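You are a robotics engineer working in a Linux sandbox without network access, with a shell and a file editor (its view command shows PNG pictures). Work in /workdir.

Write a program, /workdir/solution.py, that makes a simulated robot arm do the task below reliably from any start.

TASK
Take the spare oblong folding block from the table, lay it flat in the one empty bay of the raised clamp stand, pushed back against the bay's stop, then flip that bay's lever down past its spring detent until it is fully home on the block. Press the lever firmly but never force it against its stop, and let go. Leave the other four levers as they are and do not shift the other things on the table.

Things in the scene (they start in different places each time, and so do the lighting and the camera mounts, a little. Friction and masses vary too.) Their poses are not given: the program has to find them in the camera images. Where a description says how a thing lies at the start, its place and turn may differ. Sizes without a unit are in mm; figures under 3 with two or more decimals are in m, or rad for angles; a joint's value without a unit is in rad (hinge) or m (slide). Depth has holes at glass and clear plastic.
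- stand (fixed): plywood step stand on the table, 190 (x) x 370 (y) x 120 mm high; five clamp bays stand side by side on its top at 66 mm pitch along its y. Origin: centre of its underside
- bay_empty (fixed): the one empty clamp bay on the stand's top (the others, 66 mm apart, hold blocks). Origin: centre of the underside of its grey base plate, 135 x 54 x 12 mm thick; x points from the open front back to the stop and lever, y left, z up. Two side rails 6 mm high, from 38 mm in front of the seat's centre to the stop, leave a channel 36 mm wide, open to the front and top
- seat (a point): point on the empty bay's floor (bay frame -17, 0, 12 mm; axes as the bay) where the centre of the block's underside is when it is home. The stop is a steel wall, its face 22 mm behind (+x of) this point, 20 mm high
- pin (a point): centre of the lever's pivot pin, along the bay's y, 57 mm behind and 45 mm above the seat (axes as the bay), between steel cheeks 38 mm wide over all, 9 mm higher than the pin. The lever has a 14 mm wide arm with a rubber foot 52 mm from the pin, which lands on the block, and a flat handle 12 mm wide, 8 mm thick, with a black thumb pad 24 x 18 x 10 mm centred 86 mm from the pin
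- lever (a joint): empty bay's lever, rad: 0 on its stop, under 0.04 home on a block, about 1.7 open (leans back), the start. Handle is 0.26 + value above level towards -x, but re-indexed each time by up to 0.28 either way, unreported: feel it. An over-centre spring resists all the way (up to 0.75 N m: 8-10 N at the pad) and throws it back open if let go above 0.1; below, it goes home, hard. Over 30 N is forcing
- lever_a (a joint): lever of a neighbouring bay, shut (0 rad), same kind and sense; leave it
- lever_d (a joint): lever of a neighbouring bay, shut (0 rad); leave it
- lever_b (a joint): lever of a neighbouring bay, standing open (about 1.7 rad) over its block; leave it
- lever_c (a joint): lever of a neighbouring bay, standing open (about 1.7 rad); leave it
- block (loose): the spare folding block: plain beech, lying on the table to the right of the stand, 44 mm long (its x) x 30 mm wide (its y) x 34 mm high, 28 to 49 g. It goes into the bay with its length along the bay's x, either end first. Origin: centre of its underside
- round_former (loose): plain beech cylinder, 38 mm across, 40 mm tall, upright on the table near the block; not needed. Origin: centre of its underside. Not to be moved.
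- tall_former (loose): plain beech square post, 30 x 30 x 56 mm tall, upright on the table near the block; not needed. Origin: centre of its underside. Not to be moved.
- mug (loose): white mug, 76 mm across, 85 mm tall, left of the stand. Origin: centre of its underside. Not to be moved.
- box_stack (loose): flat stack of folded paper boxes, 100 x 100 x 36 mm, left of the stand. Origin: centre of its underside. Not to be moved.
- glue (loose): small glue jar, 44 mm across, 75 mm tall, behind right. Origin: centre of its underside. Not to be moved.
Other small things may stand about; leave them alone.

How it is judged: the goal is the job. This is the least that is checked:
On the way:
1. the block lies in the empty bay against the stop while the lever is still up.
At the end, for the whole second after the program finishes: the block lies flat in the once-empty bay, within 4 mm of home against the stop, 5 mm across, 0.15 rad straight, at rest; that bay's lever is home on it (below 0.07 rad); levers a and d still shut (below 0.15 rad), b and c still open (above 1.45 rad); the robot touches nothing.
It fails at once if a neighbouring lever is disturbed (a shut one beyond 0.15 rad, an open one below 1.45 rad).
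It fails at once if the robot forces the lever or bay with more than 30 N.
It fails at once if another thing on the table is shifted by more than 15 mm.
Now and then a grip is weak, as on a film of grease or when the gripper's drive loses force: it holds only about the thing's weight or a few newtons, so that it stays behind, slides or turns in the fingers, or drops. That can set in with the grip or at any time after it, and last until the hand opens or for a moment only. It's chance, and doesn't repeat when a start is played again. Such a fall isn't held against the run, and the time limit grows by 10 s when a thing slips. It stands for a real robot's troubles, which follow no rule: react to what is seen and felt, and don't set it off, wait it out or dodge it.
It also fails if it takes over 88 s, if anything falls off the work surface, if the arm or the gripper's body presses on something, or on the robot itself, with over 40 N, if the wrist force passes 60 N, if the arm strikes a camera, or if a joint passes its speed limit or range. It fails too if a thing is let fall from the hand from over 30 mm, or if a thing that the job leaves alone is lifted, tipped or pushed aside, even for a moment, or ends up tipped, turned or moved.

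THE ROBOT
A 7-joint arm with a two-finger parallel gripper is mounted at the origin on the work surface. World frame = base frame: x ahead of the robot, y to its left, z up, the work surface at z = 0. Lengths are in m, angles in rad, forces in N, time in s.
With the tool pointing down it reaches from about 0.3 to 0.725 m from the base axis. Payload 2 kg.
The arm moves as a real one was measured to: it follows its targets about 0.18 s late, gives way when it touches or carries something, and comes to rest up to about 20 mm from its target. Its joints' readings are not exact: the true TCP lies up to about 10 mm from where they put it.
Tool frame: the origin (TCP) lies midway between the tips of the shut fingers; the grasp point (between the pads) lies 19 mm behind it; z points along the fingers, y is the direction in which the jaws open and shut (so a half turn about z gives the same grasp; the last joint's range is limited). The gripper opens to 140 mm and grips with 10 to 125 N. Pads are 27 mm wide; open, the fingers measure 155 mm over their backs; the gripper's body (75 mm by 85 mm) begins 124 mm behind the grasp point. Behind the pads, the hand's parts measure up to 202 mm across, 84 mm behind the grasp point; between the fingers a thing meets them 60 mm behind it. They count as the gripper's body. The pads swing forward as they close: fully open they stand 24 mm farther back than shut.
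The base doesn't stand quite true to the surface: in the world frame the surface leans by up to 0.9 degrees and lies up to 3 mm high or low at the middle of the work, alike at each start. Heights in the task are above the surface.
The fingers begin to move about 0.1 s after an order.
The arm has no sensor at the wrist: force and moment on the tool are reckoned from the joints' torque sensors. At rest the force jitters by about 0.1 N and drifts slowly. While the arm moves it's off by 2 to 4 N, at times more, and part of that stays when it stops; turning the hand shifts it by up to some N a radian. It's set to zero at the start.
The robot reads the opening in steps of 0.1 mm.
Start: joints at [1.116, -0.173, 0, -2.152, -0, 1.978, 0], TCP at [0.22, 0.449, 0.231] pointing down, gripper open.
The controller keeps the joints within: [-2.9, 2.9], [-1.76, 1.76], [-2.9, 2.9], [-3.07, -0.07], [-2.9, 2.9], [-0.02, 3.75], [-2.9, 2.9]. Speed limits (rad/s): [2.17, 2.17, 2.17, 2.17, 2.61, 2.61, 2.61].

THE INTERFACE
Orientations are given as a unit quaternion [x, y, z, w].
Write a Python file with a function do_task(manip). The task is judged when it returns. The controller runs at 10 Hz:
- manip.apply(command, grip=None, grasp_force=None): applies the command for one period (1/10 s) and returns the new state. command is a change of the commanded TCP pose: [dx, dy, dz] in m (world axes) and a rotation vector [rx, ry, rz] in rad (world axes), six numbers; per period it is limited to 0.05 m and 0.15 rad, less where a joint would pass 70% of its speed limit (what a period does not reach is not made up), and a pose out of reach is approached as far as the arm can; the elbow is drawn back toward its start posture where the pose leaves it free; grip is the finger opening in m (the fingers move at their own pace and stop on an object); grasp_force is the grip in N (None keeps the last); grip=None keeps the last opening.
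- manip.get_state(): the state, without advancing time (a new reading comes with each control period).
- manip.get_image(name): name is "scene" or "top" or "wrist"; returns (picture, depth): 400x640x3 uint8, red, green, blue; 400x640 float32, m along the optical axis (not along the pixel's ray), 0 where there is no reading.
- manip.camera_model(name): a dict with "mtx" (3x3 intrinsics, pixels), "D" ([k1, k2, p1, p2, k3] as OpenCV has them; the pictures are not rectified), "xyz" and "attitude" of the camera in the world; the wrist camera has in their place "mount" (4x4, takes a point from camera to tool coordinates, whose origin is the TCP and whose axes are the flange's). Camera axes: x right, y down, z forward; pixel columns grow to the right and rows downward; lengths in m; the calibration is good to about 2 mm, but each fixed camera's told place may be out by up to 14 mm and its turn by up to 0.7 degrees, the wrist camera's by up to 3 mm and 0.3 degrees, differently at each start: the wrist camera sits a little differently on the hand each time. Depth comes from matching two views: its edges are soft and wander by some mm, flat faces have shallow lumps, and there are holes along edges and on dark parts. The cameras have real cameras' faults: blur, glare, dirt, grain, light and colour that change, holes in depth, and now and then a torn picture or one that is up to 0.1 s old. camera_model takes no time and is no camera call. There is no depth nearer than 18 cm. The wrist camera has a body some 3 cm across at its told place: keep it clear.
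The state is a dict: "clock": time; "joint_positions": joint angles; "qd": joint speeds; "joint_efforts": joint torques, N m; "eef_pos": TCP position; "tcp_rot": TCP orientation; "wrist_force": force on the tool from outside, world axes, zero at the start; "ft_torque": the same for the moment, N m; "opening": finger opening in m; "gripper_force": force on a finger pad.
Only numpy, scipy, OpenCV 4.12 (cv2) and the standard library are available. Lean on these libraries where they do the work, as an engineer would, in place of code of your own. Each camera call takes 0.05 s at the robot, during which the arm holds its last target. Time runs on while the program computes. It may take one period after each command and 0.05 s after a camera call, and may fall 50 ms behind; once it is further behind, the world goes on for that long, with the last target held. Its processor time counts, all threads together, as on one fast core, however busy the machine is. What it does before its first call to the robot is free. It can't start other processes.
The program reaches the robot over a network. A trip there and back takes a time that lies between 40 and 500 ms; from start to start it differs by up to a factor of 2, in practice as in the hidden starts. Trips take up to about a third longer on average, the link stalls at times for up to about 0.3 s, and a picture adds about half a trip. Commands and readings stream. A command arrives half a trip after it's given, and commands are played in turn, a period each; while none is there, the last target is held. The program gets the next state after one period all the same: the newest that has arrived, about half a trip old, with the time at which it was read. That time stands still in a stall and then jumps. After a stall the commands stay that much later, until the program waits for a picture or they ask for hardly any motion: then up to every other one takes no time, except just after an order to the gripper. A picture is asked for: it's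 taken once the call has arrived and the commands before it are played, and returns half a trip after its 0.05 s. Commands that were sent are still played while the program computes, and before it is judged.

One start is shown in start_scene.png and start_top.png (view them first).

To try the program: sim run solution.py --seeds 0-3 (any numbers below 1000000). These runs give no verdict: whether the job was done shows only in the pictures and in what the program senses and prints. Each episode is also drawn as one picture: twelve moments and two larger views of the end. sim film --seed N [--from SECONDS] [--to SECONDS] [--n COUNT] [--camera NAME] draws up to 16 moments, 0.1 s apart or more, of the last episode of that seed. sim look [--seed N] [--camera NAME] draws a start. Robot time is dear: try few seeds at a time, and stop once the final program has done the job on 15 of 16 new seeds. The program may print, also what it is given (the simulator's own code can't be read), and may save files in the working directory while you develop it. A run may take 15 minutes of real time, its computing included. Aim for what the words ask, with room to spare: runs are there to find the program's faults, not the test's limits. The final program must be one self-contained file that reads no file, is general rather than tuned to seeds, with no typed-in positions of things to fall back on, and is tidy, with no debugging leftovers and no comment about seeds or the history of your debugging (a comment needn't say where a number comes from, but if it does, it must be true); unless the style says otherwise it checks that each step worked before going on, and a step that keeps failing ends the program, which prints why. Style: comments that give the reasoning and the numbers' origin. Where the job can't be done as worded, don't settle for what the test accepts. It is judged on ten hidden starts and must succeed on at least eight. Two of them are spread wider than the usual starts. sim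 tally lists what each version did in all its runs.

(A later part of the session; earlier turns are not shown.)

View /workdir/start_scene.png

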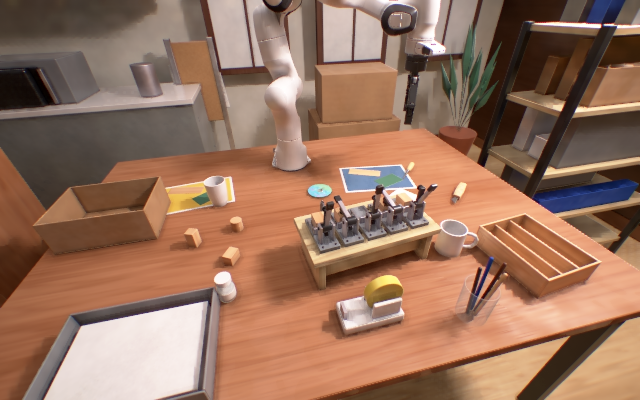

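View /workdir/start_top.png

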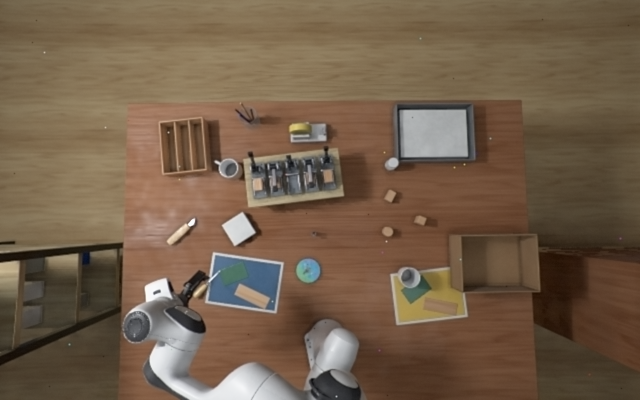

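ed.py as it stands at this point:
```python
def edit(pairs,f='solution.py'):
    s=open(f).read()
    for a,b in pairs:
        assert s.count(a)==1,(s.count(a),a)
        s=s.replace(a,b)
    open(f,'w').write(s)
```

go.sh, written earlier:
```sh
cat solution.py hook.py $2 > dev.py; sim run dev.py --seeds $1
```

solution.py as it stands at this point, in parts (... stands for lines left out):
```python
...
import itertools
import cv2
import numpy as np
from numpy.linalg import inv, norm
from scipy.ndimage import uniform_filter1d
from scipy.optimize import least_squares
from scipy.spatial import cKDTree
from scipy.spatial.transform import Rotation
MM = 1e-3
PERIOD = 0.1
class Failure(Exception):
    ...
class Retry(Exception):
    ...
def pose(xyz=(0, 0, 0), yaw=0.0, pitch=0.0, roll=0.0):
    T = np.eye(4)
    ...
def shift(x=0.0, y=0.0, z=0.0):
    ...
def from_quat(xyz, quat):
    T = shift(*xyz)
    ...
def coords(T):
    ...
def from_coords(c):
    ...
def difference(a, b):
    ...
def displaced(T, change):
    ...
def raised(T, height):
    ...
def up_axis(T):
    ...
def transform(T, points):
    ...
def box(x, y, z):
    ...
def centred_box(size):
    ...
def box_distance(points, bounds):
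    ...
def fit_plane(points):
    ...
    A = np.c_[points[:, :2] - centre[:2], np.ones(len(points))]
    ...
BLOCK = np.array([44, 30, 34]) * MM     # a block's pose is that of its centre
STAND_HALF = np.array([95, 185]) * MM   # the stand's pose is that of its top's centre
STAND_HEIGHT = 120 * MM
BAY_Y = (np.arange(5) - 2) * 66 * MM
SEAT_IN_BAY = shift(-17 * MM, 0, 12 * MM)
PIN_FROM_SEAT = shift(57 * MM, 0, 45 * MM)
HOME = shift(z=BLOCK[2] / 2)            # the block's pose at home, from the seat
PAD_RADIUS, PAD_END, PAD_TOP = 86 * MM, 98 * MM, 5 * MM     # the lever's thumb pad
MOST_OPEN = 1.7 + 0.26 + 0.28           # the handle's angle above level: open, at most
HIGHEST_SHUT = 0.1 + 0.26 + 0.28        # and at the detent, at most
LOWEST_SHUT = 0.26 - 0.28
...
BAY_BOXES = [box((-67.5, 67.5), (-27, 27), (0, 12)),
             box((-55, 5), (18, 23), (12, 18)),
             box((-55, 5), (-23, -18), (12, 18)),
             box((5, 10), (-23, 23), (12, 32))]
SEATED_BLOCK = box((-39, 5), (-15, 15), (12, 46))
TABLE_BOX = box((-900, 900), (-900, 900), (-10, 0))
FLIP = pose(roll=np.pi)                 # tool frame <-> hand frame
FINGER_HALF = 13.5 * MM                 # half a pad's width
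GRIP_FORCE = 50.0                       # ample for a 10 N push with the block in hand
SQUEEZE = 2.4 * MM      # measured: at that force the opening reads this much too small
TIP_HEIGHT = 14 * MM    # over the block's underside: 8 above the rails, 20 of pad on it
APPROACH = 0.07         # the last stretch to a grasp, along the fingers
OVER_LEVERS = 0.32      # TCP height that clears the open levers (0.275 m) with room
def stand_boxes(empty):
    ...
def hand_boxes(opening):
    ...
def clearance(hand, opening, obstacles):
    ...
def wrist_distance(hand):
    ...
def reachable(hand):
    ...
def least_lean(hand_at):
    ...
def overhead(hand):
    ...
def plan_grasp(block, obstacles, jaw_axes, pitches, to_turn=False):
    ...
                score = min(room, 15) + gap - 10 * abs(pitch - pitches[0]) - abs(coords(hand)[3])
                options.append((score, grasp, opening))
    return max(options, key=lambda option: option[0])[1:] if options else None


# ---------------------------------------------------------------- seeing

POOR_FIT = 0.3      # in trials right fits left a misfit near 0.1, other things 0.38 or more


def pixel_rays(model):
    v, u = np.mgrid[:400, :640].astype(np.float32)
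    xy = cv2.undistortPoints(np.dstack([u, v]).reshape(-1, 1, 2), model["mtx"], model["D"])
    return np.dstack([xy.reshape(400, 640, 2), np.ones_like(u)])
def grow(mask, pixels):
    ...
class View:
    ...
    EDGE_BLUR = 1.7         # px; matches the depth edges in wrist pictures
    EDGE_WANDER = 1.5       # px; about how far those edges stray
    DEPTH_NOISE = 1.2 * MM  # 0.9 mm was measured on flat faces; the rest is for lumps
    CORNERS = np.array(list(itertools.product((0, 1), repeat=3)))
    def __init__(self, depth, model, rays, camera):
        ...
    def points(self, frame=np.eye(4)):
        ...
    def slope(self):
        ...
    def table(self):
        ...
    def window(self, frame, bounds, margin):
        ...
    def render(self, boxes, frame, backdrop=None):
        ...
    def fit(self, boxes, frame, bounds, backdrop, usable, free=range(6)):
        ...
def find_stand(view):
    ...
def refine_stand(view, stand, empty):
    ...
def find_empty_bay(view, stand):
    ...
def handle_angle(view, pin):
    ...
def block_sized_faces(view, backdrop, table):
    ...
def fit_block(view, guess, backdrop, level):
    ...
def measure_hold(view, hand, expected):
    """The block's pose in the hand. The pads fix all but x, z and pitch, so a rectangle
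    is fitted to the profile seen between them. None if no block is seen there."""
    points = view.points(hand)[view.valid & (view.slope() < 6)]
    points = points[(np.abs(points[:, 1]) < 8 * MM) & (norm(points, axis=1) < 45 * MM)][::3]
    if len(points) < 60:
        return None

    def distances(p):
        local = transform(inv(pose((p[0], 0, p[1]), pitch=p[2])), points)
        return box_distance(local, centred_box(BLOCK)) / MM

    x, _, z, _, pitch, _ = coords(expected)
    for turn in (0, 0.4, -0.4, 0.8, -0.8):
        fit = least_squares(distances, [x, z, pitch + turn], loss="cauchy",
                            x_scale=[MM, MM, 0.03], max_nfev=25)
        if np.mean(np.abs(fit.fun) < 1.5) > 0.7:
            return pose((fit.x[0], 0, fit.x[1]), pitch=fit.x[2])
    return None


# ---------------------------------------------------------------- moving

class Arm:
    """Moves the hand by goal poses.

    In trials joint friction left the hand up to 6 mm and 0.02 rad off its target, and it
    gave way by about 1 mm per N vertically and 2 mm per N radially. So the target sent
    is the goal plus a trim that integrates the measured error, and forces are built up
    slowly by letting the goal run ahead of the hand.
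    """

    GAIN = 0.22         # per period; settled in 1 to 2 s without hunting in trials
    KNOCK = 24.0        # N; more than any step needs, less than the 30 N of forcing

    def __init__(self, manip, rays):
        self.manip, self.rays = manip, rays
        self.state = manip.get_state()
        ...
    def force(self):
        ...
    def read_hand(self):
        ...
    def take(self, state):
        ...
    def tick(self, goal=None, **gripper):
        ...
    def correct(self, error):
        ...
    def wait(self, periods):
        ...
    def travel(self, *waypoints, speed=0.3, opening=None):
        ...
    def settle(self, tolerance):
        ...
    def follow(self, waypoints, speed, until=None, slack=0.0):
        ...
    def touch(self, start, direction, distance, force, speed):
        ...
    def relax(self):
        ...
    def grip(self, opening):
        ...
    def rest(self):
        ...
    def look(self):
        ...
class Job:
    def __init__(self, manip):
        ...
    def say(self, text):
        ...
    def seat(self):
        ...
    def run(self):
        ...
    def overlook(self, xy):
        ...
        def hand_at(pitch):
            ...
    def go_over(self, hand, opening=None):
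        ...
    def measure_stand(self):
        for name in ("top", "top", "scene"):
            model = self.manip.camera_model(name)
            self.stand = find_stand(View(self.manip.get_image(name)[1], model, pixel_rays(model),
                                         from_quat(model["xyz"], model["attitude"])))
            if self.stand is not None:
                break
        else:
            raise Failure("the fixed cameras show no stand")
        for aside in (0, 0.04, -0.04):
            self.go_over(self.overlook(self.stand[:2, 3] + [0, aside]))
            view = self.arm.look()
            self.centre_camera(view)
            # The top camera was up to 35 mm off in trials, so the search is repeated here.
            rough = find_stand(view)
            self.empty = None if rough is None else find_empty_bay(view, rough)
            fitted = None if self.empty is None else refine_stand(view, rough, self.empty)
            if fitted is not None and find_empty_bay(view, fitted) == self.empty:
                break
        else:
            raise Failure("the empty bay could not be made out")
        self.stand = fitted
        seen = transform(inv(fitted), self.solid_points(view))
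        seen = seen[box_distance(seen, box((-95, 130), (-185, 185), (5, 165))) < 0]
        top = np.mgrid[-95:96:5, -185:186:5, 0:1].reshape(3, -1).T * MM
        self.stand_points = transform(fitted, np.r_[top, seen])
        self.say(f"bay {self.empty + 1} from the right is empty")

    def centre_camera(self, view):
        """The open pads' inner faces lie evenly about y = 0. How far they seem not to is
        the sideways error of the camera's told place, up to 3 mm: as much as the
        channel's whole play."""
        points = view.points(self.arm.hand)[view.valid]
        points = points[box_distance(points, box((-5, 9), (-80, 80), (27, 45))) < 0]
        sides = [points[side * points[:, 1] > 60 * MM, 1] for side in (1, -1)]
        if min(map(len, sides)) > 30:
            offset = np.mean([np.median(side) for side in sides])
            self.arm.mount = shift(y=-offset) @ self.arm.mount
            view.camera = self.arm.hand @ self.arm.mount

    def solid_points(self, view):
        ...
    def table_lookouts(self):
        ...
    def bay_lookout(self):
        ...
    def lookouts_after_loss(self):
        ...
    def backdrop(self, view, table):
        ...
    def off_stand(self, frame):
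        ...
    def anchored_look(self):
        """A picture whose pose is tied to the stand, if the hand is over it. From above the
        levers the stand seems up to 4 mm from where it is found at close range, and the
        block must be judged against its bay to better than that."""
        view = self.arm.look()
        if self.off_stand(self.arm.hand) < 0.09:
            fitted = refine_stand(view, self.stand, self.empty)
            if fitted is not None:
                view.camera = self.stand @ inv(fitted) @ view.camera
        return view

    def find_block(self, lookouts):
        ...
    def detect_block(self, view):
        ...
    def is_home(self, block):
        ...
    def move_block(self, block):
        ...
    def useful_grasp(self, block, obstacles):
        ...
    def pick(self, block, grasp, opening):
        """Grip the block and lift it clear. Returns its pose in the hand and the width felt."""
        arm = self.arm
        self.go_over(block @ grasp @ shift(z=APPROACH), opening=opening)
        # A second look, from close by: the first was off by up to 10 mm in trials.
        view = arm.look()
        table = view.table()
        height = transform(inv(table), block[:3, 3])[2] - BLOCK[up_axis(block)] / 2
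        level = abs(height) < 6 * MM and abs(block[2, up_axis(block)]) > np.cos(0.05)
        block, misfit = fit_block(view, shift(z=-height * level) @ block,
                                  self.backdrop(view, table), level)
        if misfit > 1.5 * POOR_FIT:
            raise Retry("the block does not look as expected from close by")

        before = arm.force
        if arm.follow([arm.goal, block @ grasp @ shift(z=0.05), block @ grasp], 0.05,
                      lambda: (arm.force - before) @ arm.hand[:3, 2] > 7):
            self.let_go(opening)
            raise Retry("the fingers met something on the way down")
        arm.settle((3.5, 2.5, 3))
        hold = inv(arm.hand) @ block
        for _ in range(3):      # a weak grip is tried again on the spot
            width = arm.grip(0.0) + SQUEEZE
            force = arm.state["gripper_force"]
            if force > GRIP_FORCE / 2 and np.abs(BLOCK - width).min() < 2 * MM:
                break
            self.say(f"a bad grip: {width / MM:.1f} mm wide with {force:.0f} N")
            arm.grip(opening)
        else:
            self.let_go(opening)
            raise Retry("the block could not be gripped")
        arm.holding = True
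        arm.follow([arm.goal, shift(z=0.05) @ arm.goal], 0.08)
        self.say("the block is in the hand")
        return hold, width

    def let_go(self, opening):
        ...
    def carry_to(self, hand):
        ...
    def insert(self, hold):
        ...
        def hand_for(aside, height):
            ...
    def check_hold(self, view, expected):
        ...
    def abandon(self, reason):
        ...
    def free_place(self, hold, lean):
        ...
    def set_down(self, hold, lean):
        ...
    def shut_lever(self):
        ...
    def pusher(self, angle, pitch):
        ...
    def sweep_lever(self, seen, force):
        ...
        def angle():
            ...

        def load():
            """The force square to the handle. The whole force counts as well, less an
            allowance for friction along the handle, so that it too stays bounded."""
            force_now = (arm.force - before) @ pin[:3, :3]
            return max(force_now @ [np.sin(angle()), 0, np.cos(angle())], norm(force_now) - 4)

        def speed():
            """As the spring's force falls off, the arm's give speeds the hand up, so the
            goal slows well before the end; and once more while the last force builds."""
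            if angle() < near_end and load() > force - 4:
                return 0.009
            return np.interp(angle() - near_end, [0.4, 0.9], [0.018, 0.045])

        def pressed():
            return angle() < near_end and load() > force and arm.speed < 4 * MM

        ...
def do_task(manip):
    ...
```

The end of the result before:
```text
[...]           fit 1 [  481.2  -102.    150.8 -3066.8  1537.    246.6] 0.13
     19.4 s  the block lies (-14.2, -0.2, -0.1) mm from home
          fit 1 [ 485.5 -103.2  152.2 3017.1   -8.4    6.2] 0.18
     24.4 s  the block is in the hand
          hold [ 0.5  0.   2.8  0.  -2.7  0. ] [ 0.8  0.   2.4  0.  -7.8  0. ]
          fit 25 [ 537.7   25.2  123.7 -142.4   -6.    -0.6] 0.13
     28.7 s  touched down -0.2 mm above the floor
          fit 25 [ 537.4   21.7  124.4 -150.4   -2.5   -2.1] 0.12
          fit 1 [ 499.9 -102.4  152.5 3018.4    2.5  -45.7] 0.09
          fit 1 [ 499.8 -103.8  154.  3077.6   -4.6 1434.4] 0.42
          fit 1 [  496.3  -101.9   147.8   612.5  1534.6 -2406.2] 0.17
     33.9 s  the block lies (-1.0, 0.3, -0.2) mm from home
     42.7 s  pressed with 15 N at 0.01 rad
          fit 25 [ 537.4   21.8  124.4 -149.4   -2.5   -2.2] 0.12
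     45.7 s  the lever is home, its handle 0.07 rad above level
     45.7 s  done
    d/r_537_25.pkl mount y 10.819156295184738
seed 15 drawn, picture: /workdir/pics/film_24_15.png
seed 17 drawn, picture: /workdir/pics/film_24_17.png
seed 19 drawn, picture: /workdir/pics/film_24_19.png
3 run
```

```bash
cd /workdir; cat > chk.py <<'E'
_pg=plan_grasp
def plan_grasp(b,o,*a,**k):
    r=_pg(b,o,*a,**k)
    if r: print('      grasp room %.0f open %.0f'%(1000*clearance(b@r[0],r[1],o),r[1]*1000),np.round(coords(b@r[0]),2))
    return r
_run=Job.run
def _run2(self):
    _run(self)
    self.go_over(self.overlook(self.table_lookouts()[0]));v=self.arm.look();t=v.table()
    F=[f[:3,3] for f in block_sized_faces(v,self.backdrop(v,t),t)]
    print('      others moved mm',[round(1000*min([norm(f[:2]-o[:2]) for f in F]+[9]),1) for o in self.other_faces])
Job.run=_run2
E
(cat chk.py; cat <<'E'
_ll=least_lean
def least_lean(f): return max(_ll(f)-.25,-.6)
E
) > chk2.py; bash go.sh 25,22,18,14,29 chk.py | grep -v ' fit '; bash go.sh 1 chk2.py | grep -v ' fit '
```

```text
seed 25: ran (44.29 s, 1.02 s of it while the program computed)
  peaks (forces smoothed over 0.04 s; joint_speed as a share of its limit): {'wrist_N': 16.84, 'joint_speed': 0.41}
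  printed:
      4.2 s  bay 4 from the right is empty
          grasp room 11 open 52 [ 0.52 -0.34  0.01  1.32 -0.14  0.01]
     14.0 s  the block is in the hand
          hold [  0.    0.    1.2   0.  152.3   0. ] [  1.3   0.    0.7   0.  144.    0. ]
     21.6 s  touched down -0.1 mm above the floor
     26.6 s  the block lies (-1.2, -1.4, -0.1) mm from home
     36.6 s  pressed with 15 N at 0.47 rad
     39.5 s  the lever is home, its handle 0.53 rad above level
          others moved mm [np.float64(2.2), np.float64(1.1), np.float64(137.9), np.float64(74.4)]
     43.0 s  done
    d/r_471_-108.pkl mount y 11.69126595387127
seed 22: ran (44.38 s, 0.92 s of it while the program computed)
  peaks (forces smoothed over 0.04 s; joint_speed as a share of its limit): {'wrist_N': 16.84, 'joint_speed': 0.39}
  printed:
      4.1 s  bay 5 from the right is empty
          grasp room 14 open 52 [ 0.55 -0.35  0.01  1.13 -0.14  0.01]
     14.4 s  the block is in the hand
          hold [ -0.1   0.    2.1   0.  151.6   0. ] [  1.4   0.    2.    0.  148.6   0. ]
     22.2 s  touched down 0.1 mm above the floor
     27.2 s  the block lies (-1.2, -1.9, -0.0) mm from home
     36.9 s  pressed with 15 N at 0.27 rad
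     39.8 s  the lever is home, its handle 0.31 rad above level
          others moved mm [np.float64(0.1), np.float64(1.0), np.float64(0.6)]
     43.0 s  done
    d/r_504_-38.pkl mount y 9.088528577594992
seed 18: ran (41.04 s, 0.96 s of it while the program computed)
  peaks (forces smoothed over 0.04 s; joint_speed as a share of its limit): {'wrist_N': 16.35, 'joint_speed': 0.34}
  printed:
      4.3 s  bay 1 from the right is empty
          grasp room 16 open 52 [ 0.51 -0.41  0.01  0.39  0.01 -0.  ]
     13.4 s  the block is in the hand
          hold [ 0.6  0.   5.1  0.  -0.9  0. ] [ 1.4  0.   5.   0.  -0.8  0. ]
     20.1 s  touched down 0.0 mm above the floor
     25.1 s  the block lies (-0.6, -2.0, 0.1) mm from home
     34.5 s  pressed with 15 N at 0.33 rad
     37.3 s  the lever is home, its handle 0.40 rad above level
          others moved mm [np.float64(0.7), np.float64(0.6), np.float64(2.9), np.float64(1.6)]
     39.7 s  done
    d/r_452_-46.pkl mount y 8.870628100331935
seed 14: ran (42.78 s, 0.92 s of it while the program computed)
  peaks (forces smoothed over 0.04 s; joint_speed as a share of its limit): {'wrist_N': 17.16, 'joint_speed': 0.34}
  printed:
      4.0 s  bay 5 from the right is empty
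          grasp room 22 open 52 [ 0.46 -0.38  0.01  0.23  0.01 -0.  ]
     12.9 s  the block is in the hand
          hold [ 0.7  0.   4.7  0.  -2.3  0. ] [ 1.9  0.   4.2  0.  -4.9  0. ]
     20.6 s  touched down -0.4 mm above the floor
     25.6 s  the block lies (-0.2, -1.3, 0.1) mm from home
     35.4 s  pressed with 15 N at 0.24 rad
     38.2 s  the lever is home, its handle 0.30 rad above level
          others moved mm [np.float64(0.7), np.float64(1.8), np.float64(0.7), np.float64(7.7)]
     41.4 s  done
    d/r_473_-40.pkl mount y 8.923810627231159
seed 29: ran (42.74 s, 0.99 s of it while the program computed)
  peaks (forces smoothed over 0.04 s; joint_speed as a share of its limit): {'wrist_N': 16.85, 'joint_speed': 0.39}
  printed:
      4.0 s  bay 2 from the right is empty
          grasp room 17 open 52 [ 0.44 -0.3   0.02 -1.06 -0.   -0.  ]
     13.7 s  the block is in the hand
          hold [ 0.8  0.   3.   0.  -2.2  0. ] [0.5 0.  2.  0.  8.6 0. ]
     20.5 s  touched down -0.2 mm above the floor
     26.3 s  the block lies (-0.7, -1.1, -0.1) mm from home
     35.7 s  pressed with 15 N at 0.30 rad
     38.7 s  the lever is home, its handle 0.37 rad above level
          others moved mm [np.float64(0.2), np.float64(1.0)]
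     41.4 s  done
    d/r_531_33.pkl mount y 8.843032605665194
seed 14 drawn, picture: /workdir/pics/film_29_14.png
seed 18 drawn, picture: /workdir/pics/film_29_18.png
seed 22 drawn, picture: /workdir/pics/film_29_22.png
seed 25 drawn, picture: /workdir/pics/film_29_25.png
seed 29 drawn, picture: /workdir/pics/film_29_29.png
5 run
seed 1: ran (39.36 s, 1.03 s of it while the program computed)
  peaks (forces smoothed over 0.04 s; joint_speed as a share of its limit): {'wrist_N': 18.41, 'joint_speed': 0.37}
  printed:
      3.6 s  bay 3 from the right is empty
          grasp room 89 open 52 [ 0.48 -0.21  0.02 -0.31 -0.25  0.  ]
     12.4 s  the block is in the hand
          hold [  1.5   0.    0.1   0.  247.3   0. ] [  0.7   0.   -0.7   0.  244.7   0. ]
     18.6 s  touched down 0.0 mm above the floor
     23.1 s  the block lies (-0.5, -1.3, -0.2) mm from home
     32.3 s  pressed with 14 N at 0.14 rad
     35.2 s  the lever is home, its handle 0.20 rad above level
          others moved mm [np.float64(1.7), np.float64(2.0), np.float64(1.8)]
     38.0 s  done
    d/r_652_115.pkl mount y 11.659097042257951
seed 1 drawn, picture: /workdir/pics/film_30_1.png
1 run
```

```bash
cd /workdir; cat > v9.py <<'E'
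import pickle,sys
from solution import *
rows=[]
for f in sys.argv[1:]:
  r=pickle.load(open(f,'rb'));rays=pixel_rays(r['model']);ims=[]
  for i in (1,-1):
    d,cam,hand,s=r['views'][i];v=View(d,r['model'],rays,cam);t=v.table();z=v.points(t)[...,2]
    h=cv2.applyColorMap(np.clip((z+.01)/.1*255,0,255).astype(np.uint8),cv2.COLORMAP_TURBO);h[~v.valid]=0
    for F in block_sized_faces(v,v.render(stand_boxes(r['empty']),r['stand'],v.render([TABLE_BOX],t)),t):
        p=transform(inv(cam),F[:3,3]);uv=(v.K@p/p[2])[:2].astype(int);cv2.circle(h,tuple(map(int,uv)),22,(255,255,255),1);print(f,i,np.round(F[:3,3]*1000))
    ims.append(h)
  rows.append(np.hstack(ims))
cv2.imwrite('a.png',np.vstack(rows))
E
python3 v9.py d/r_471_-108.pkl d/r_473_-40.pkl
```

View /workdir/a.png

```text
d/r_471_-108.pkl 1 [ 446. -425.   40.]
d/r_471_-108.pkl 1 [ 447. -362.   55.]
d/r_471_-108.pkl 1 [ 493. -127.  180.]
d/r_471_-108.pkl 1 [ 517. -344.   32.]
d/r_471_-108.pkl -1 [ 446. -428.   40.]
d/r_471_-108.pkl -1 [ 445. -361.   55.]
d/r_471_-108.pkl -1 [ 498. -258.  183.]
d/r_473_-40.pkl 1 [ 463. -375.   34.]
d/r_473_-40.pkl 1 [ 463. -291.   40.]
d/r_473_-40.pkl 1 [508. -52. 184.]
d/r_473_-40.pkl 1 [ 574. -289.   55.]
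d/r_473_-40.pkl 1 [ 733. -249.   73.]
d/r_473_-40.pkl 1 [740.  60. 110.]
d/r_473_-40.pkl -1 [ 463. -292.   40.]
d/r_473_-40.pkl -1 [509. -51. 185.]
d/r_473_-40.pkl -1 [ 575. -288.   55.]
d/r_473_-40.pkl -1 [ 734. -248.   73.]
d/r_473_-40.pkl -1 [747.  60. 114.]
```

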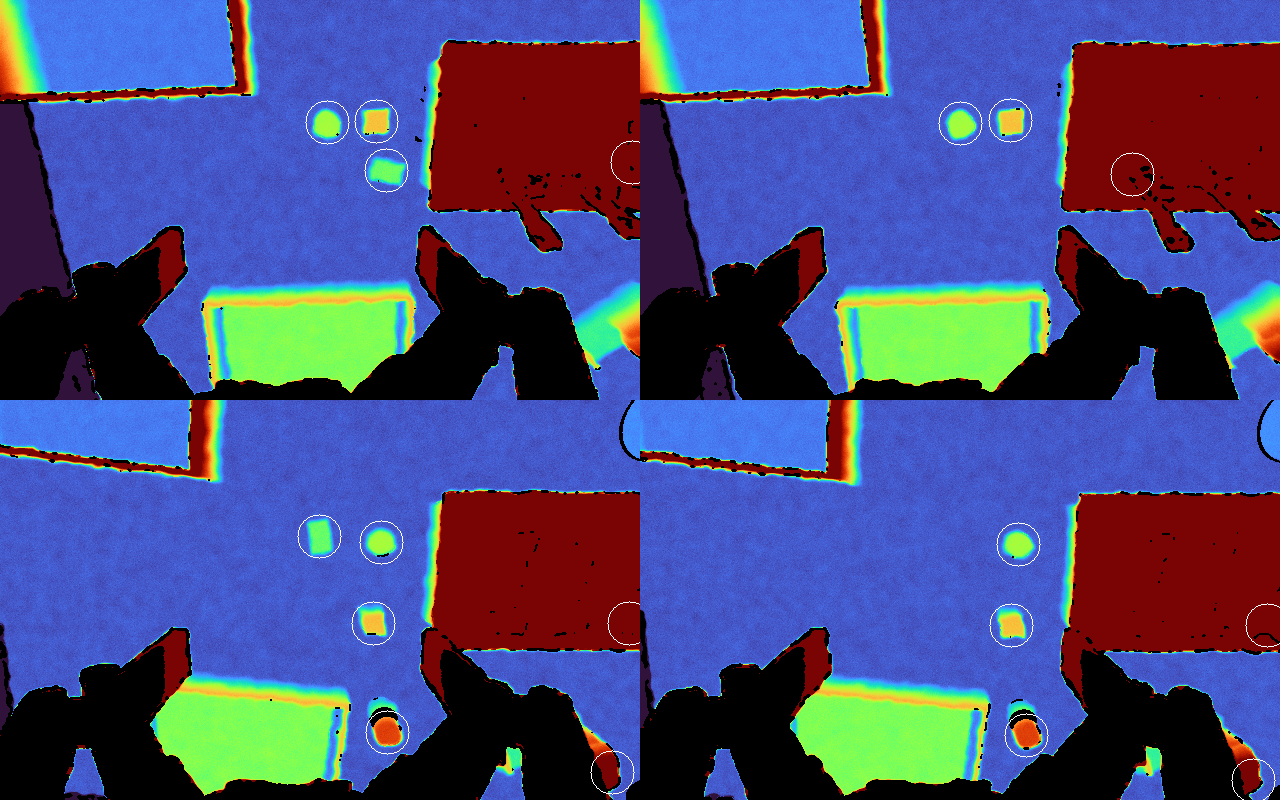

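```bash
cd /workdir; python3 - <<'E'
from ed import edit
edit([
("""            if angle() < near_end and load() > force - 4:
                return 0.009
""","""            if load() > limit() - 4:
                return 0.009
"""),
("""        def speed():""","""        def limit():
            \"\"\"Before the end is due, a stall takes more force to count as one.\"\"\"
            return force if angle() < near_end else 19

        def speed():"""),
("return angle() < near_end and load() > force and arm.speed < 4 * MM","return load() > limit() and arm.speed < 4 * MM"),
("In trials joint friction left the hand up to 6 mm and 0.02 rad off its target, and it\n    gave way by about 1 mm per N vertically and 2 mm per N radially. So",
 "As measured, joint friction leaves the hand some 5 mm and 0.02 rad off its target, and\n    it gives way by about 1 mm per N vertically and 2 mm per N radially. So"),
("# per period; settled in 1 to 2 s without hunting in trials","# per period; about half of what 0.3 s of lag would let oscillate"),
("# in trials right fits left a misfit near 0.1, other things 0.38 or more","# measured: a right fit leaves about 0.1, other things 0.38 or more"),
("# The top camera was up to 35 mm off in trials, so the search is repeated here.","# The top camera's result was measured up to 35 mm off, so search again here."),
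("# A second look, from close by: the first was off by up to 10 mm in trials.","# Look again from close by; that differs from the high view by up to 10 mm."),
("up to 4 mm from where it is found","up to 6 mm from where it is found"),
("the sideways error of the camera's told place, up to 3 mm: as much as","the sideways error of the camera's told pose, some 3 mm: as much as"),
])
E
cat > v10.py <<'E'
import pickle,glob,os
from solution import *
for f in sorted(glob.glob('d/r_*'),key=os.path.getmtime)[-6:]:
    r=pickle.load(open(f,'rb'));rays=pixel_rays(r['model']);e=r['empty'];out=[]
    for d,cam,hand,s in r['views'][-3:-1]:
        v=View(d,r['model'],rays,cam);S=refine_stand(v,r['stand'],e)
        home=S@shift(y=BAY_Y[e])@SEAT_IN_BAY@HOME
        P=v.points(home);top=v.valid&(abs(P[...,2]-.017)<.0025)&(abs(P[...,1])>.010)&(abs(P[...,1])<.02)&(abs(P[...,0])<.035)
        out.append((np.percentile(P[top][:,0],2).round(4)*1000,np.median(P[top][:,2]).round(4)*1000,top.sum()))
    print(f,'front edge/top before, after',np.array(out).round(1).tolist())
E
python3 v10.py; awk 'length>100' solution.py; sed -n '/^class Arm/,$p' solution.py
```

```text
d/r_452_-46.pkl front edge/top before, after [[-21.1, 16.6, 261.0], [-22.4, 16.6, 145.0]]
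d/r_473_-40.pkl front edge/top before, after [[-21.8, 16.5, 240.0], [-23.5, 16.5, 213.0]]
d/r_471_-108.pkl front edge/top before, after [[-21.6, 16.5, 212.0], [-21.7, 16.2, 88.0]]
d/r_504_-38.pkl front edge/top before, after [[-21.3, 16.7, 220.0], [-23.6, 17.0, 227.0]]
d/r_531_33.pkl front edge/top before, after [[-21.1, 16.5, 243.0], [-21.1, 16.5, 178.0]]
d/r_652_115.pkl front edge/top before, after [[-21.5, 16.7, 210.0], [-25.8, 16.7, 185.0]]
            if abs(now - opening) < MM or (waited > 3 and self.fresh and abs(now - last) < 0.2 * MM):
        return self.set_down(hold, lean - np.sign(lean) * np.pi / 2 if useful and not flat else lean)
        return plan_grasp(block, obstacles, [1 - up], [0.79, 0.62, 0.95, -0.79, -0.62], to_turn=True)
class Arm:
    """Moves the hand by goal poses.

    As measured, joint friction leaves the hand some 5 mm and 0.02 rad off its target, and
    it gives way by about 1 mm per N vertically and 2 mm per N radially. So the target sent
    is the goal plus a trim that integrates the measured error, and forces are built up
    slowly by letting the goal run ahead of the hand.
    """

    GAIN = 0.22         # per period; about half of what 0.3 s of lag would let oscillate
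    KNOCK = 24.0        # N; more than any step needs, less than the 30 N of forcing

    def __init__(self, manip, rays):
        self.manip, self.rays = manip, rays
        self.state = manip.get_state()
        self.hand = self.goal = self.sent = self.read_hand()
        self.trim = np.zeros(6)
        self.mount = FLIP @ manip.camera_model("wrist")["mount"]
        self.fresh, self.speed = False, 0.0
        self.holding = False

    @property
    def force(self):
        return np.asarray(self.state["wrist_force"])

    def read_hand(self):
        return from_quat(self.state["eef_pos"], self.state["tcp_rot"]) @ FLIP

    def take(self, state):
        elapsed = state["clock"] - self.state["clock"]
        self.state, before = state, self.hand
        self.hand = self.read_hand()
        self.fresh = elapsed > PERIOD / 4   # the clock stands still while the link stalls
        if self.fresh:
            self.speed = norm(self.hand[:3, 3] - before[:3, 3]) / elapsed

    def tick(self, goal=None, **gripper):
        """One control period. Raises Retry as soon as the fingers close on nothing."""
        if goal is not None:
            self.goal = goal
        target = displaced(self.goal, self.trim)
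        self.take(self.manip.apply(difference(target, self.sent), **gripper))
        self.sent = target
        if self.holding and self.state["opening"] < BLOCK.min() - 8 * MM:
            self.holding = False
            raise Retry("the block slipped out of the fingers")

    def correct(self, error):
        """Integrate an error. The limits stop the trim winding up against a contact."""
        if self.fresh:
            limit = np.repeat([20 * MM, 0.05], 3)
            self.trim = np.clip(self.trim + self.GAIN * error, -limit, limit)

    def wait(self, periods):
        for _ in range(periods):
            self.tick()

    def travel(self, *waypoints, speed=0.3, opening=None):
        """A free move with rounded corners, eased so as not to set the arm swinging. The
        fingers take up a new opening only above the levers, where they can hit nothing."""
        knots = np.array([coords(p) for p in (self.goal, *waypoints)])
        legs = np.diff(knots, axis=0)
        # 1 rad/s keeps the joints under the 70% at which the controller cuts commands.
        durations = np.maximum(norm(legs[:, :3], axis=1) / speed, norm(legs[:, 3:], axis=1) / 1.0)
        times = np.r_[0, np.cumsum(durations + 1e-3)]
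        samples = np.arange(-0.4, times[-1] + 0.5, PERIOD)
        path = np.array([np.interp(samples, times, column) for column in knots.T]).T
        for width in (5, 3):
            path = uniform_filter1d(path, width, axis=0, mode="nearest")
        before = self.force
        for c in path[2:-1]:
            self.trim *= 0.85       # a trim only suits the motion it was learnt in
            high = min(c[2], self.hand[2, 3]) > OVER_LEVERS - 0.03
            self.tick(from_coords(c), grip=opening if high else None)
            if norm(self.force - before) > self.KNOCK:
                self.relax()
                raise Failure("the hand ran into something")
        self.tick(waypoints[-1], grip=opening)

    def settle(self, tolerance):
        """Trim until the hand rests within a tolerance, in mm along its x, y and z, of the
        goal. Asking no more than is needed keeps the trim from hunting on the friction."""
        tolerance = np.array(tolerance) * MM
        self.wait(2)                # the arm's own lag is not an error
        for _ in range(35):
            error = difference(self.goal, self.hand)
            worst = np.abs(error[:3] @ self.goal[:3, :3] / tolerance).max()
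            if worst < 1 and norm(error[3:]) < 0.025 and self.speed < 10 * MM:
                return
            self.correct(error)
            self.tick()
        if worst > 4:
            raise Failure(f"the hand stays {norm(error[:3]) / MM:.0f} mm from its goal")

    def follow(self, waypoints, speed, until=None, slack=0.0):
        """Move along a polyline, trimming only the error across it, so that a contact
        ahead builds up force no faster than the speed dictates. True if until() ended it.
        The speed may be a function, asked each period. Errors up to slack are let be."""
        knots = np.array([coords(p) for p in waypoints])
        lengths = np.r_[0, np.cumsum(norm(np.diff(knots[:, :3], axis=0), axis=1) + 1e-9)]
        along = np.linspace(0, lengths[-1], int(lengths[-1] / (0.5 * MM)) + 2)
        path = np.array([np.interp(along, lengths, column) for column in knots.T]).T
        tangents = np.gradient(path[:, :3], along, axis=0)
        done, before = 0.0, self.force
        while done < lengths[-1]:
            nearest = norm(path[:, :3] - self.hand[:3, 3], axis=1).argmin()
            error = difference(from_coords(path[nearest]), self.hand)
            error[:3] -= tangents[nearest] * (error[:3] @ tangents[nearest])
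            error[:3] *= 1 - slack / max(norm(error[:3]), slack, 1e-9)
            if self.speed > 3 * MM:     # against a stuck contact a trim only adds force
                self.correct(error)
            if self.fresh:          # never push on blind
                done += (speed() if callable(speed) else speed) * PERIOD
            self.tick(from_coords(path[min(along.searchsorted(done), len(path) - 1)]))
            if until and until():
                return True
            if norm(self.force - before) > self.KNOCK:
                self.relax()
                raise Failure("the hand met more resistance than it should")
        return False

    def touch(self, start, direction, distance, force, speed):
        """Move from start until the hand stalls against the given force. The force reading
        alone is off by a few N in motion, hence the stall."""
        before = self.force
        return self.follow(
            [start, shift(*(direction * distance)) @ start], speed,
            lambda: (before - self.force) @ direction > force and self.speed < speed / 3)

    def relax(self):
        """Take the load off a contact: bring the goal back to where the hand is."""
        start, end = coords(self.goal), coords(self.hand)
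        for share in (0.4, 0.8, 1.0):
            self.tick(from_coords(start + share * (end - start)))

    def grip(self, opening):
        """Move the fingers and wait until they stand. They start 0.1 s after the order."""
        self.holding = False
        self.tick(grip=opening, grasp_force=GRIP_FORCE)
        for waited in range(20):
            last = self.state["opening"]
            self.tick()
            now = self.state["opening"]
            if abs(now - opening) < MM or (waited > 3 and self.fresh and abs(now - last) < 0.2 * MM):
                break
        return now

    def rest(self):
        calm = 0
        for _ in range(20):
            self.tick()
            calm = calm + self.fresh if self.speed < 5 * MM else 0
            if calm >= 2:
                break

    def look(self):
        """A wrist picture, taken at rest since it may be 0.1 s older than the pose."""
        self.rest()
        missed = difference(self.sent, self.hand)
        if norm(missed[:3]) > 22 * MM or norm(missed[3:]) > 0.08:
            # More than friction explains: the controller has cut a command short, and it
            # does not make that up. Take the hand's pose as the target that it holds.
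            aim, self.goal, self.sent = self.goal, self.hand, self.hand
            self.travel(aim)
            self.rest()
        depth = self.manip.get_image("wrist")[1]
        self.take(self.manip.get_state())
        return View(depth, self.manip.camera_model("wrist"), self.rays, self.hand @ self.mount)


# ---------------------------------------------------------------- the job

class Job:
    def __init__(self, manip):
        self.manip = manip
        self.arm = Arm(manip, pixel_rays(manip.camera_model("wrist")))
        self.stand = self.empty = None
        self.view = None            # the picture in which the block was last found
        self.obstacles = None       # what stood round the block in it
        self.stand_points = None    # what the hand must keep clear of on the stand
        self.survey = None          # the table as seen when the block was first found
        self.other_faces = []       # block-sized things that are known not to be the block

    def say(self, text):
        print(f"{self.arm.state['clock']:5.1f} s  {text}")

    @property
    def seat(self):
        return self.stand @ shift(y=BAY_Y[self.empty]) @ SEAT_IN_BAY

    def run(self):
        self.measure_stand()
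        block = self.find_block(self.table_lookouts())
        for _ in range(6):
            try:
                block = self.move_block(block)
                if self.is_home(block):
                    break
            except Retry as trouble:
                self.say(trouble)
                block = self.find_block(self.lookouts_after_loss())
                if self.is_home(block):
                    break
        else:
            raise Failure("the block could not be seated in six tries")
        self.shut_lever()

    # ---- looking

    def overlook(self, xy):
        """A pose above the levers from which the camera has the point xy in mid picture."""
        yaw = coords(self.stand)[3]
        xy = xy * np.clip(norm(xy), 0.33, 0.72) / norm(xy)      # within the arm's reach

        def hand_at(pitch):
            return pose((*xy, OVER_LEVERS), yaw) @ pose((0.2 * np.tan(pitch), 0, 0), pitch=pitch)
        return hand_at(least_lean(hand_at))

    def go_over(self, hand, opening=None):
        """Travel to a pose by way of the height above the levers."""
        self.arm.travel(overhead(self.arm.goal), overhead(hand), hand, opening=opening)

    def measure_stand(self):
        for name in ("top", "top", "scene"):
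            model = self.manip.camera_model(name)
            self.stand = find_stand(View(self.manip.get_image(name)[1], model, pixel_rays(model),
                                         from_quat(model["xyz"], model["attitude"])))
            if self.stand is not None:
                break
        else:
            raise Failure("the fixed cameras show no stand")
        for aside in (0, 0.04, -0.04):
            self.go_over(self.overlook(self.stand[:2, 3] + [0, aside]))
            view = self.arm.look()
            self.centre_camera(view)
            # The top camera's result was measured up to 35 mm off, so search again here.
            rough = find_stand(view)
            self.empty = None if rough is None else find_empty_bay(view, rough)
            fitted = None if self.empty is None else refine_stand(view, rough, self.empty)
            if fitted is not None and find_empty_bay(view, fitted) == self.empty:
                break
        else:
            raise Failure("the empty bay could not be made out")
        self.stand = fitted
        seen = transform(inv(fitted), self.solid_points(view))
        seen = seen[box_distance(seen, box((-95, 130), (-185, 185), (5, 165))) < 0]
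        top = np.mgrid[-95:96:5, -185:186:5, 0:1].reshape(3, -1).T * MM
        self.stand_points = transform(fitted, np.r_[top, seen])
        self.say(f"bay {self.empty + 1} from the right is empty")

    def centre_camera(self, view):
        """The open pads' inner faces lie evenly about y = 0. How far they seem not to is
        the sideways error of the camera's told pose, some 3 mm: as much as the
        channel's whole play."""
        points = view.points(self.arm.hand)[view.valid]
        points = points[box_distance(points, box((-5, 9), (-80, 80), (27, 45))) < 0]
        sides = [points[side * points[:, 1] > 60 * MM, 1] for side in (1, -1)]
        if min(map(len, sides)) > 30:
            offset = np.mean([np.median(side) for side in sides])
            self.arm.mount = shift(y=-offset) @ self.arm.mount
            view.camera = self.arm.hand @ self.arm.mount

    def solid_points(self, view):
        """The picture's points without the fingers and the smear along edges."""
        keep = view.valid & (view.slope() < 3) & (view.points(self.arm.hand)[..., 2] < -10 * MM)
        return view.points()[::2, ::2][keep[::2, ::2]]

    def table_lookouts(self):
        """Places to the right of the stand. One picture covers about 0.9 by 0.5 m."""
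        right = transform(self.stand, np.array([0, -STAND_HALF[1], 0]))[1]
        mid_reach = 0.5
        return [np.array([mid_reach + dx, right - dy])
                for dx, dy in ((0, 0.15), (0.12, 0.15), (-0.12, 0.15), (0, 0.35))]

    def bay_lookout(self):
        return transform(self.seat, np.array([20 * MM, 0, 0]))[:2]

    def lookouts_after_loss(self):
        """Where the block was last held, then round the stand."""
        around = [(-0.17, 0, 0), (0, 0, 0), (-0.1, -0.3, 0), (-0.1, 0.3, 0)]
        places = transform(self.stand, np.array(around))[:, :2]
        here = self.arm.hand[:2, 3]
        return [here, *sorted(places, key=lambda p: norm(p - here)), *self.table_lookouts()[:2]]

    def backdrop(self, view, table):
        return view.render(stand_boxes(self.empty), self.stand, view.render([TABLE_BOX], table))

    def off_stand(self, frame):
        """How far outside the stand's outline a frame's origin lies."""
        return (np.abs(transform(inv(self.stand), frame[:3, 3])[:2]) - STAND_HALF).max()

    def anchored_look(self):
        """A picture whose pose is tied to the stand, if the hand is over it. From above the
        levers the stand seems up to 6 mm from where it is found at close range, and the
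        block must be judged against its bay to better than that."""
        view = self.arm.look()
< truncated lines 306-369 >
...s.
        x, y, z = local[:3, 3] + [1.1 * MM, 0, 0]
        home = (abs(x) < 2 * MM and abs(y) < 4.5 * MM and abs(z) < 2.5 * MM
                and abs(local[0, 0]) > np.cos(0.11) and abs(local[2, 2]) > np.cos(0.11))
        self.say(f"the block lies ({x / MM:.1f}, {y / MM:.1f}, {z / MM:.1f}) mm from home")
        return home

    # ---- the block

    def move_block(self, block):
        """Take the block to the bay, or, if it cannot be gripped for that as it lies, to a
        free place on the table. Returns its pose as seen afterwards."""
        useful = self.useful_grasp(block, self.obstacles)
        across = [axis for axis in range(3) if axis != up_axis(block)]
        grasp = useful or plan_grasp(block, self.obstacles, across, [0, -0.25, 0.25, -0.5, 0.5])
        if not grasp:
            raise Failure("there is no room to grip the block")
        hold, width = self.pick(block, *grasp)
        flat = up_axis(block) == 2
        if useful and flat and abs(width - BLOCK[1]) < 2 * MM:
            return self.insert(hold)
        self.say("moving the block to a free place first")
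        lean = coords(self.arm.goal)[4]
        return self.set_down(hold, lean - np.sign(lean) * np.pi / 2 if useful and not flat else lean)

    def useful_grasp(self, block, obstacles):
        """A grasp with which to lay a flat block in the bay, or to turn a tumbled one flat."""
        up = up_axis(block)
        if up == 2:
            # It goes in gripped across its width. The hand keeps the lean it gripped with,
            # so that must suit the reach to the bay, and never be towards the lever.
            lean = least_lean(lambda pitch: self.seat @ pose((0, 0, 0.05), pitch=pitch))
            return plan_grasp(block, obstacles, [1], lean - np.array([0, 0.15, 0.3, 0.45]))
        # Gripped leaning one way and put down leaning the other, it makes a quarter turn.
        return plan_grasp(block, obstacles, [1 - up], [0.79, 0.62, 0.95, -0.79, -0.62], to_turn=True)

    def pick(self, block, grasp, opening):
        """Grip the block and lift it clear. Returns its pose in the hand and the width felt."""
        arm = self.arm
        self.go_over(block @ grasp @ shift(z=APPROACH), opening=opening)
        # Look again from close by; that differs from the high view by up to 10 mm.
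        view = arm.look()
        table = view.table()
        height = transform(inv(table), block[:3, 3])[2] - BLOCK[up_axis(block)] / 2
        level = abs(height) < 6 * MM and abs(block[2, up_axis(block)]) > np.cos(0.05)
        block, misfit = fit_block(view, shift(z=-height * level) @ block,
                                  self.backdrop(view, table), level)
        if misfit > 1.5 * POOR_FIT:
            raise Retry("the block does not look as expected from close by")

        before = arm.force
        if arm.follow([arm.goal, block @ grasp @ shift(z=0.05), block @ grasp], 0.05,
                      lambda: (arm.force - before) @ arm.hand[:3, 2] > 7):
            self.let_go(opening)
            raise Retry("the fingers met something on the way down")
        arm.settle((3.5, 2.5, 3))
        hold = inv(arm.hand) @ block
        for _ in range(3):      # a weak grip is tried again on the spot
            width = arm.grip(0.0) + SQUEEZE
            force = arm.state["gripper_force"]
            if force > GRIP_FORCE / 2 and np.abs(BLOCK - width).min() < 2 * MM:
                break
            self.say(f"a bad grip: {width / MM:.1f} mm wide with {force:.0f} N")
            arm.grip(opening)
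        else:
            self.let_go(opening)
            raise Retry("the block could not be gripped")
        arm.holding = True
        arm.follow([arm.goal, shift(z=0.05) @ arm.goal], 0.08)
        self.say("the block is in the hand")
        return hold, width

    def let_go(self, opening):
        """Unload, open and draw the fingers straight out."""
        arm = self.arm
        arm.relax()
        arm.grip(opening)
        arm.follow([arm.goal, arm.goal @ shift(z=0.05)], 0.07)

    def carry_to(self, hand):
        """Carry the block round the front of the stand, just above the bays' floors: there
        it passes over no lever, and if it drops it lands where it can be picked up."""
        start, end = (coords(inv(self.stand) @ p) for p in (self.arm.goal, hand))
        lane = max(-STAND_HALF[0] - 0.07, 0.32 - self.stand[0, 3])      # 0.32 m: least reach
        # If the lane has to lie over the stand, it must clear the shut levers' pads.
        height = max(end[2], 0.06 if lane < -0.11 else 0.14)
        waypoints = []
        if norm(start[:2] - end[:2]) > 30 * MM:
            turned = (start[3:] + end[3:]) / 2
            waypoints = [self.stand @ pose((*start[:2], max(start[2], height)), *start[3:]),
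                         self.stand @ pose((min(lane, start[0]), start[1], height), *turned),
                         self.stand @ pose((lane, end[1], height), *end[3:]),
                         self.stand @ pose((end[0] - 0.03, end[1], height), *end[3:])]
        self.arm.travel(*waypoints, hand, speed=0.22)

    def insert(self, hold):
        """Lower the held block into the channel, slide it to the stop, let go and look."""
        arm = self.arm
        # Either end may go first, and the pads have squared and centred the block.
        x, _, z = hold[:3, 3]
        up = hold[:3, 2] * np.sign(hold[2, 2])
        hold = pose((x, 0, z), pitch=np.arctan2(up[0], up[2]))
        short = 13 * MM     # it lands this far before the stop, still between the rails
        hover = 24 * MM     # over the floor; clears the rails though a free move ends 6 mm off

        def hand_for(aside, height):
            return self.seat @ shift(-short, aside, height) @ HOME @ inv(hold)

        self.carry_to(hand_for(0, hover))
        for aside in np.array([0, 2.5, -2.5]) * MM:     # if it lands on a rail, try beside
            view = arm.look()
            hold = self.check_hold(view, hold)
            fitted = refine_stand(view, self.stand, self.empty)
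            if fitted is not None and norm(fitted[:3, 3] - self.stand[:3, 3]) < 15 * MM:
                self.stand = fitted
            arm.follow([arm.goal, hand_for(aside, 0.014)], 0.04)
            arm.settle((5, 1, 6))
            down = -self.seat[:3, 2]
            landed = arm.touch(arm.goal, down, 0.045, force=3, speed=0.02)
            height = (inv(self.seat @ HOME) @ arm.hand @ hold)[2, 3]
            self.say(f"touched down {height / MM:.1f} mm above the floor")
            arm.relax()
            if landed and height < 3.5 * MM:            # the rails are 6 mm high
                break
            arm.follow([arm.goal, hand_for(0, hover)], 0.05)
        else:
            self.abandon("the block does not go down into the channel")
        # 7 N is more than the floor's friction and the reading's error together.
        arm.touch(arm.goal, self.seat[:3, 0], 0.06, force=7, speed=0.025)
        self.let_go(BLOCK[1] + 18 * MM)
        return self.find_block([self.bay_lookout(), *self.lookouts_after_loss()])

    def check_hold(self, view, expected):
        """The hold as it is now. A block that has slid or turned too far to go in with the
        fingers clear of rails and stop is put down and gripped afresh."""
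        arm = self.arm
        hold = measure_hold(view, arm.hand, expected)
        if hold is None:            # a poor picture: touch and the last look will tell
            return expected
        x, _, z, _, pitch, _ = coords(HOME @ inv(hold))     # the hand, from the seat
        turned = abs(coords(hold)[4] - coords(expected)[4])
        if (turned < 0.35 and pitch < 0.2 and x < 9 * MM
                and z - FINGER_HALF * abs(np.sin(pitch)) > 8 * MM):
            return hold
        self.abandon("the block has moved in the fingers")

    def abandon(self, reason):
        """Put the block down on the bay, never drop it, and start over with it."""
        self.arm.touch(self.arm.goal, -self.seat[:3, 2], 0.06, force=3, speed=0.02)
        self.let_go(BLOCK[1] + 18 * MM)
        raise Retry(reason)

    def free_place(self, hold, lean):
        """The handiest pose that puts the block on bare table, with room for the hand
        now and for a useful grasp afterwards."""
        _, bare, obstacles = self.survey
        obstacles = obstacles[::3]
        lying = pose(pitch=lean) @ hold
        height = BLOCK[up_axis(lying)] / 2 - lying[2, 3]
        spots = bare[np.unique(np.round(bare[:, :2] / 0.04), axis=0, return_index=True)[1]]
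        spots = spots[cKDTree(obstacles[:, :2]).query(spots[:, :2])[0] > 0.07]
        spots = spots[np.abs(norm(spots[:, :2], axis=1) - 0.51) < 0.11]     # mid reach
        now = coords(self.arm.goal)
        for spot, yaw in sorted(    # a radian's turn takes about as long as 0.2 m of travel
                itertools.product(spots, np.arange(-2, 3) * np.pi / 4),
                key=lambda place: norm(place[0] - now[:3]) + 0.2 * abs(place[1] - now[3])):
            hand = pose(spot + [0, 0, height], yaw, lean)
            if (reachable(hand) and clearance(hand, 0.07, obstacles) > 25 * MM
                    and self.useful_grasp(hand @ hold, obstacles)):
                return hand
        raise Failure("there is no free place for the block")

    def set_down(self, hold, lean):
        """Put the block on a free part of the table, with the hand at this lean."""
        arm = self.arm
        hand = self.free_place(hold, lean)
        # Stay low, but above the 56 mm post, unless something taller is in the way.
        route = [raised(arm.goal, 0.12), raised(hand, 0.12)]
        obstacles = np.r_[self.survey[2], self.obstacles][::3]
        if any(clearance(from_coords(c) @ shift(z=-0.02), 0.07, obstacles) < 20 * MM
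               for c in np.linspace(*map(coords, route), 10)):
            route = [overhead(arm.goal), overhead(hand)]
        arm.travel(*route, shift(z=0.025) @ hand, speed=0.22)
        arm.rest()
        if not arm.touch(arm.goal, np.array([0, 0, -1.0]), 0.06, force=3, speed=0.022):
            raise Failure("the table was not felt under the block")
        self.let_go(arm.state["opening"] + 24 * MM)
        return self.find_block([hand[:2, 3], *self.table_lookouts()])

    # ---- the lever

    def shut_lever(self):
        """Sweep the lever down and look. Its spring leaves it either home or wide open,
        never in between; if it is open, try again a little more firmly."""
        angle = handle_angle(self.view, self.seat @ PIN_FROM_SEAT)
        for force in (14, 16, 18):
            self.sweep_lever(angle, force)
            self.go_over(self.overlook(self.bay_lookout()), opening=0.14)
            for _ in range(3):
                angle = handle_angle(self.anchored_look(), self.seat @ PIN_FROM_SEAT)
                if angle is not None:
                    break
            else:
                raise Failure("the lever was pressed but cannot be seen")
            if angle < HIGHEST_SHUT + 0.1:
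                self.say(f"the lever is home, its handle {angle:.2f} rad above level")
                return
            self.say("the lever sprang back open")
        raise Failure("the lever does not stay down")

    def pusher(self, angle, pitch):
        """The hand pose in which the shut fingers push the pad at this handle angle.

        While the handle leans back more than the fingers do, their front face pushes on
        the pad's end; after that their tips' front edge presses the pad's middle. The
        edge stays at one radius, so it hardly slides.
        """
        outward = np.array([-np.cos(angle), 0, np.sin(angle)])
        top = np.array([np.sin(angle), 0, np.cos(angle)])
        lean = pose(pitch=pitch)
        if angle > np.pi / 2 + pitch:
            edge = PAD_END * outward + PAD_TOP * top - (PAD_END - PAD_RADIUS + 3 * MM) * lean[:3, 2]
        else:
            edge = (PAD_RADIUS - 3 * MM) * outward + PAD_TOP * top
        return self.seat @ PIN_FROM_SEAT @ shift(*edge) @ lean @ shift(x=FINGER_HALF)

    def sweep_lever(self, seen, force):
        """Push the handle round until it stands still under the given force, then let go.

        The spring takes 8 to 10 N and the reading is up to 4 N off, so a stall at 14 N is
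        the end of the travel; the arm's lag adds a few N, still far from 30 N. The angle
        at which the open pad was seen, if it was, only narrows down where to feel for it.
        """
        arm = self.arm
        first, near_end = MOST_OPEN, HIGHEST_SHUT + 0.1
        if seen is not None and seen > 1.5:
            first = min(first, seen + 0.12)     # the pad's front is seen, 0.06 rad ahead
            near_end = seen - 1.7 + 0.25
        pitch = least_lean(lambda p: self.pusher(first, p) @ shift(15 * MM, 0, 0.06))
        behind = self.pusher(first, pitch) @ shift(x=15 * MM)
        self.go_over(overhead(behind), opening=0.0)
        arm.travel(behind, speed=0.15)      # a move of its own: no corner cut over the pad
        arm.settle((7, 2, 5))

        pin = self.seat @ PIN_FROM_SEAT
        before = arm.force

        def angle():
            edge = transform(inv(pin) @ arm.hand, np.array([-FINGER_HALF, 0, 0]))
            return np.arctan2(edge[2], -edge[0]) - PAD_TOP / PAD_RADIUS

        def load():
            """The force square to the handle. The whole force counts as well, less an
            allowance for friction along the handle, so that it too stays bounded."""
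            force_now = (arm.force - before) @ pin[:3, :3]
            return max(force_now @ [np.sin(angle()), 0, np.cos(angle())], norm(force_now) - 4)

        def limit():
            """Before the end is due, a stall takes more force to count as one."""
            return force if angle() < near_end else 19

        def speed():
            """As the spring's force falls off, the arm's give speeds the hand up, so the
            goal slows well before the end; and once more while the last force builds."""
            if load() > limit() - 4:
                return 0.009
            return np.interp(angle() - near_end, [0.4, 0.9], [0.018, 0.045])

        def pressed():
            return load() > limit() and arm.speed < 4 * MM

        # The path runs on past the lowest handle by as much as the arm gives way. The pad
        # is 24 mm long, so 3 mm off the path is no matter.
        arc = [self.pusher(a, pitch) for a in np.linspace(first, LOWEST_SHUT, 40)]
        path = [behind, *arc, shift(*(-0.05 * pin[:3, 2])) @ arc[-1]]
        felt = arm.follow(path, speed, pressed, slack=3 * MM)
        arm.wait(3)
        self.say(f"pressed with {load():.0f} N at {angle():.2f} rad" if felt
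                 else "the end of the lever's travel was not felt")
        arm.relax()
        arm.follow([arm.goal, shift(z=0.04) @ arm.goal], 0.07)


def do_task(manip):
    job = Job(manip)
    try:
        job.run()
        job.say("done")
    except Failure as reason:
        job.say(f"stopped: {reason}")
```

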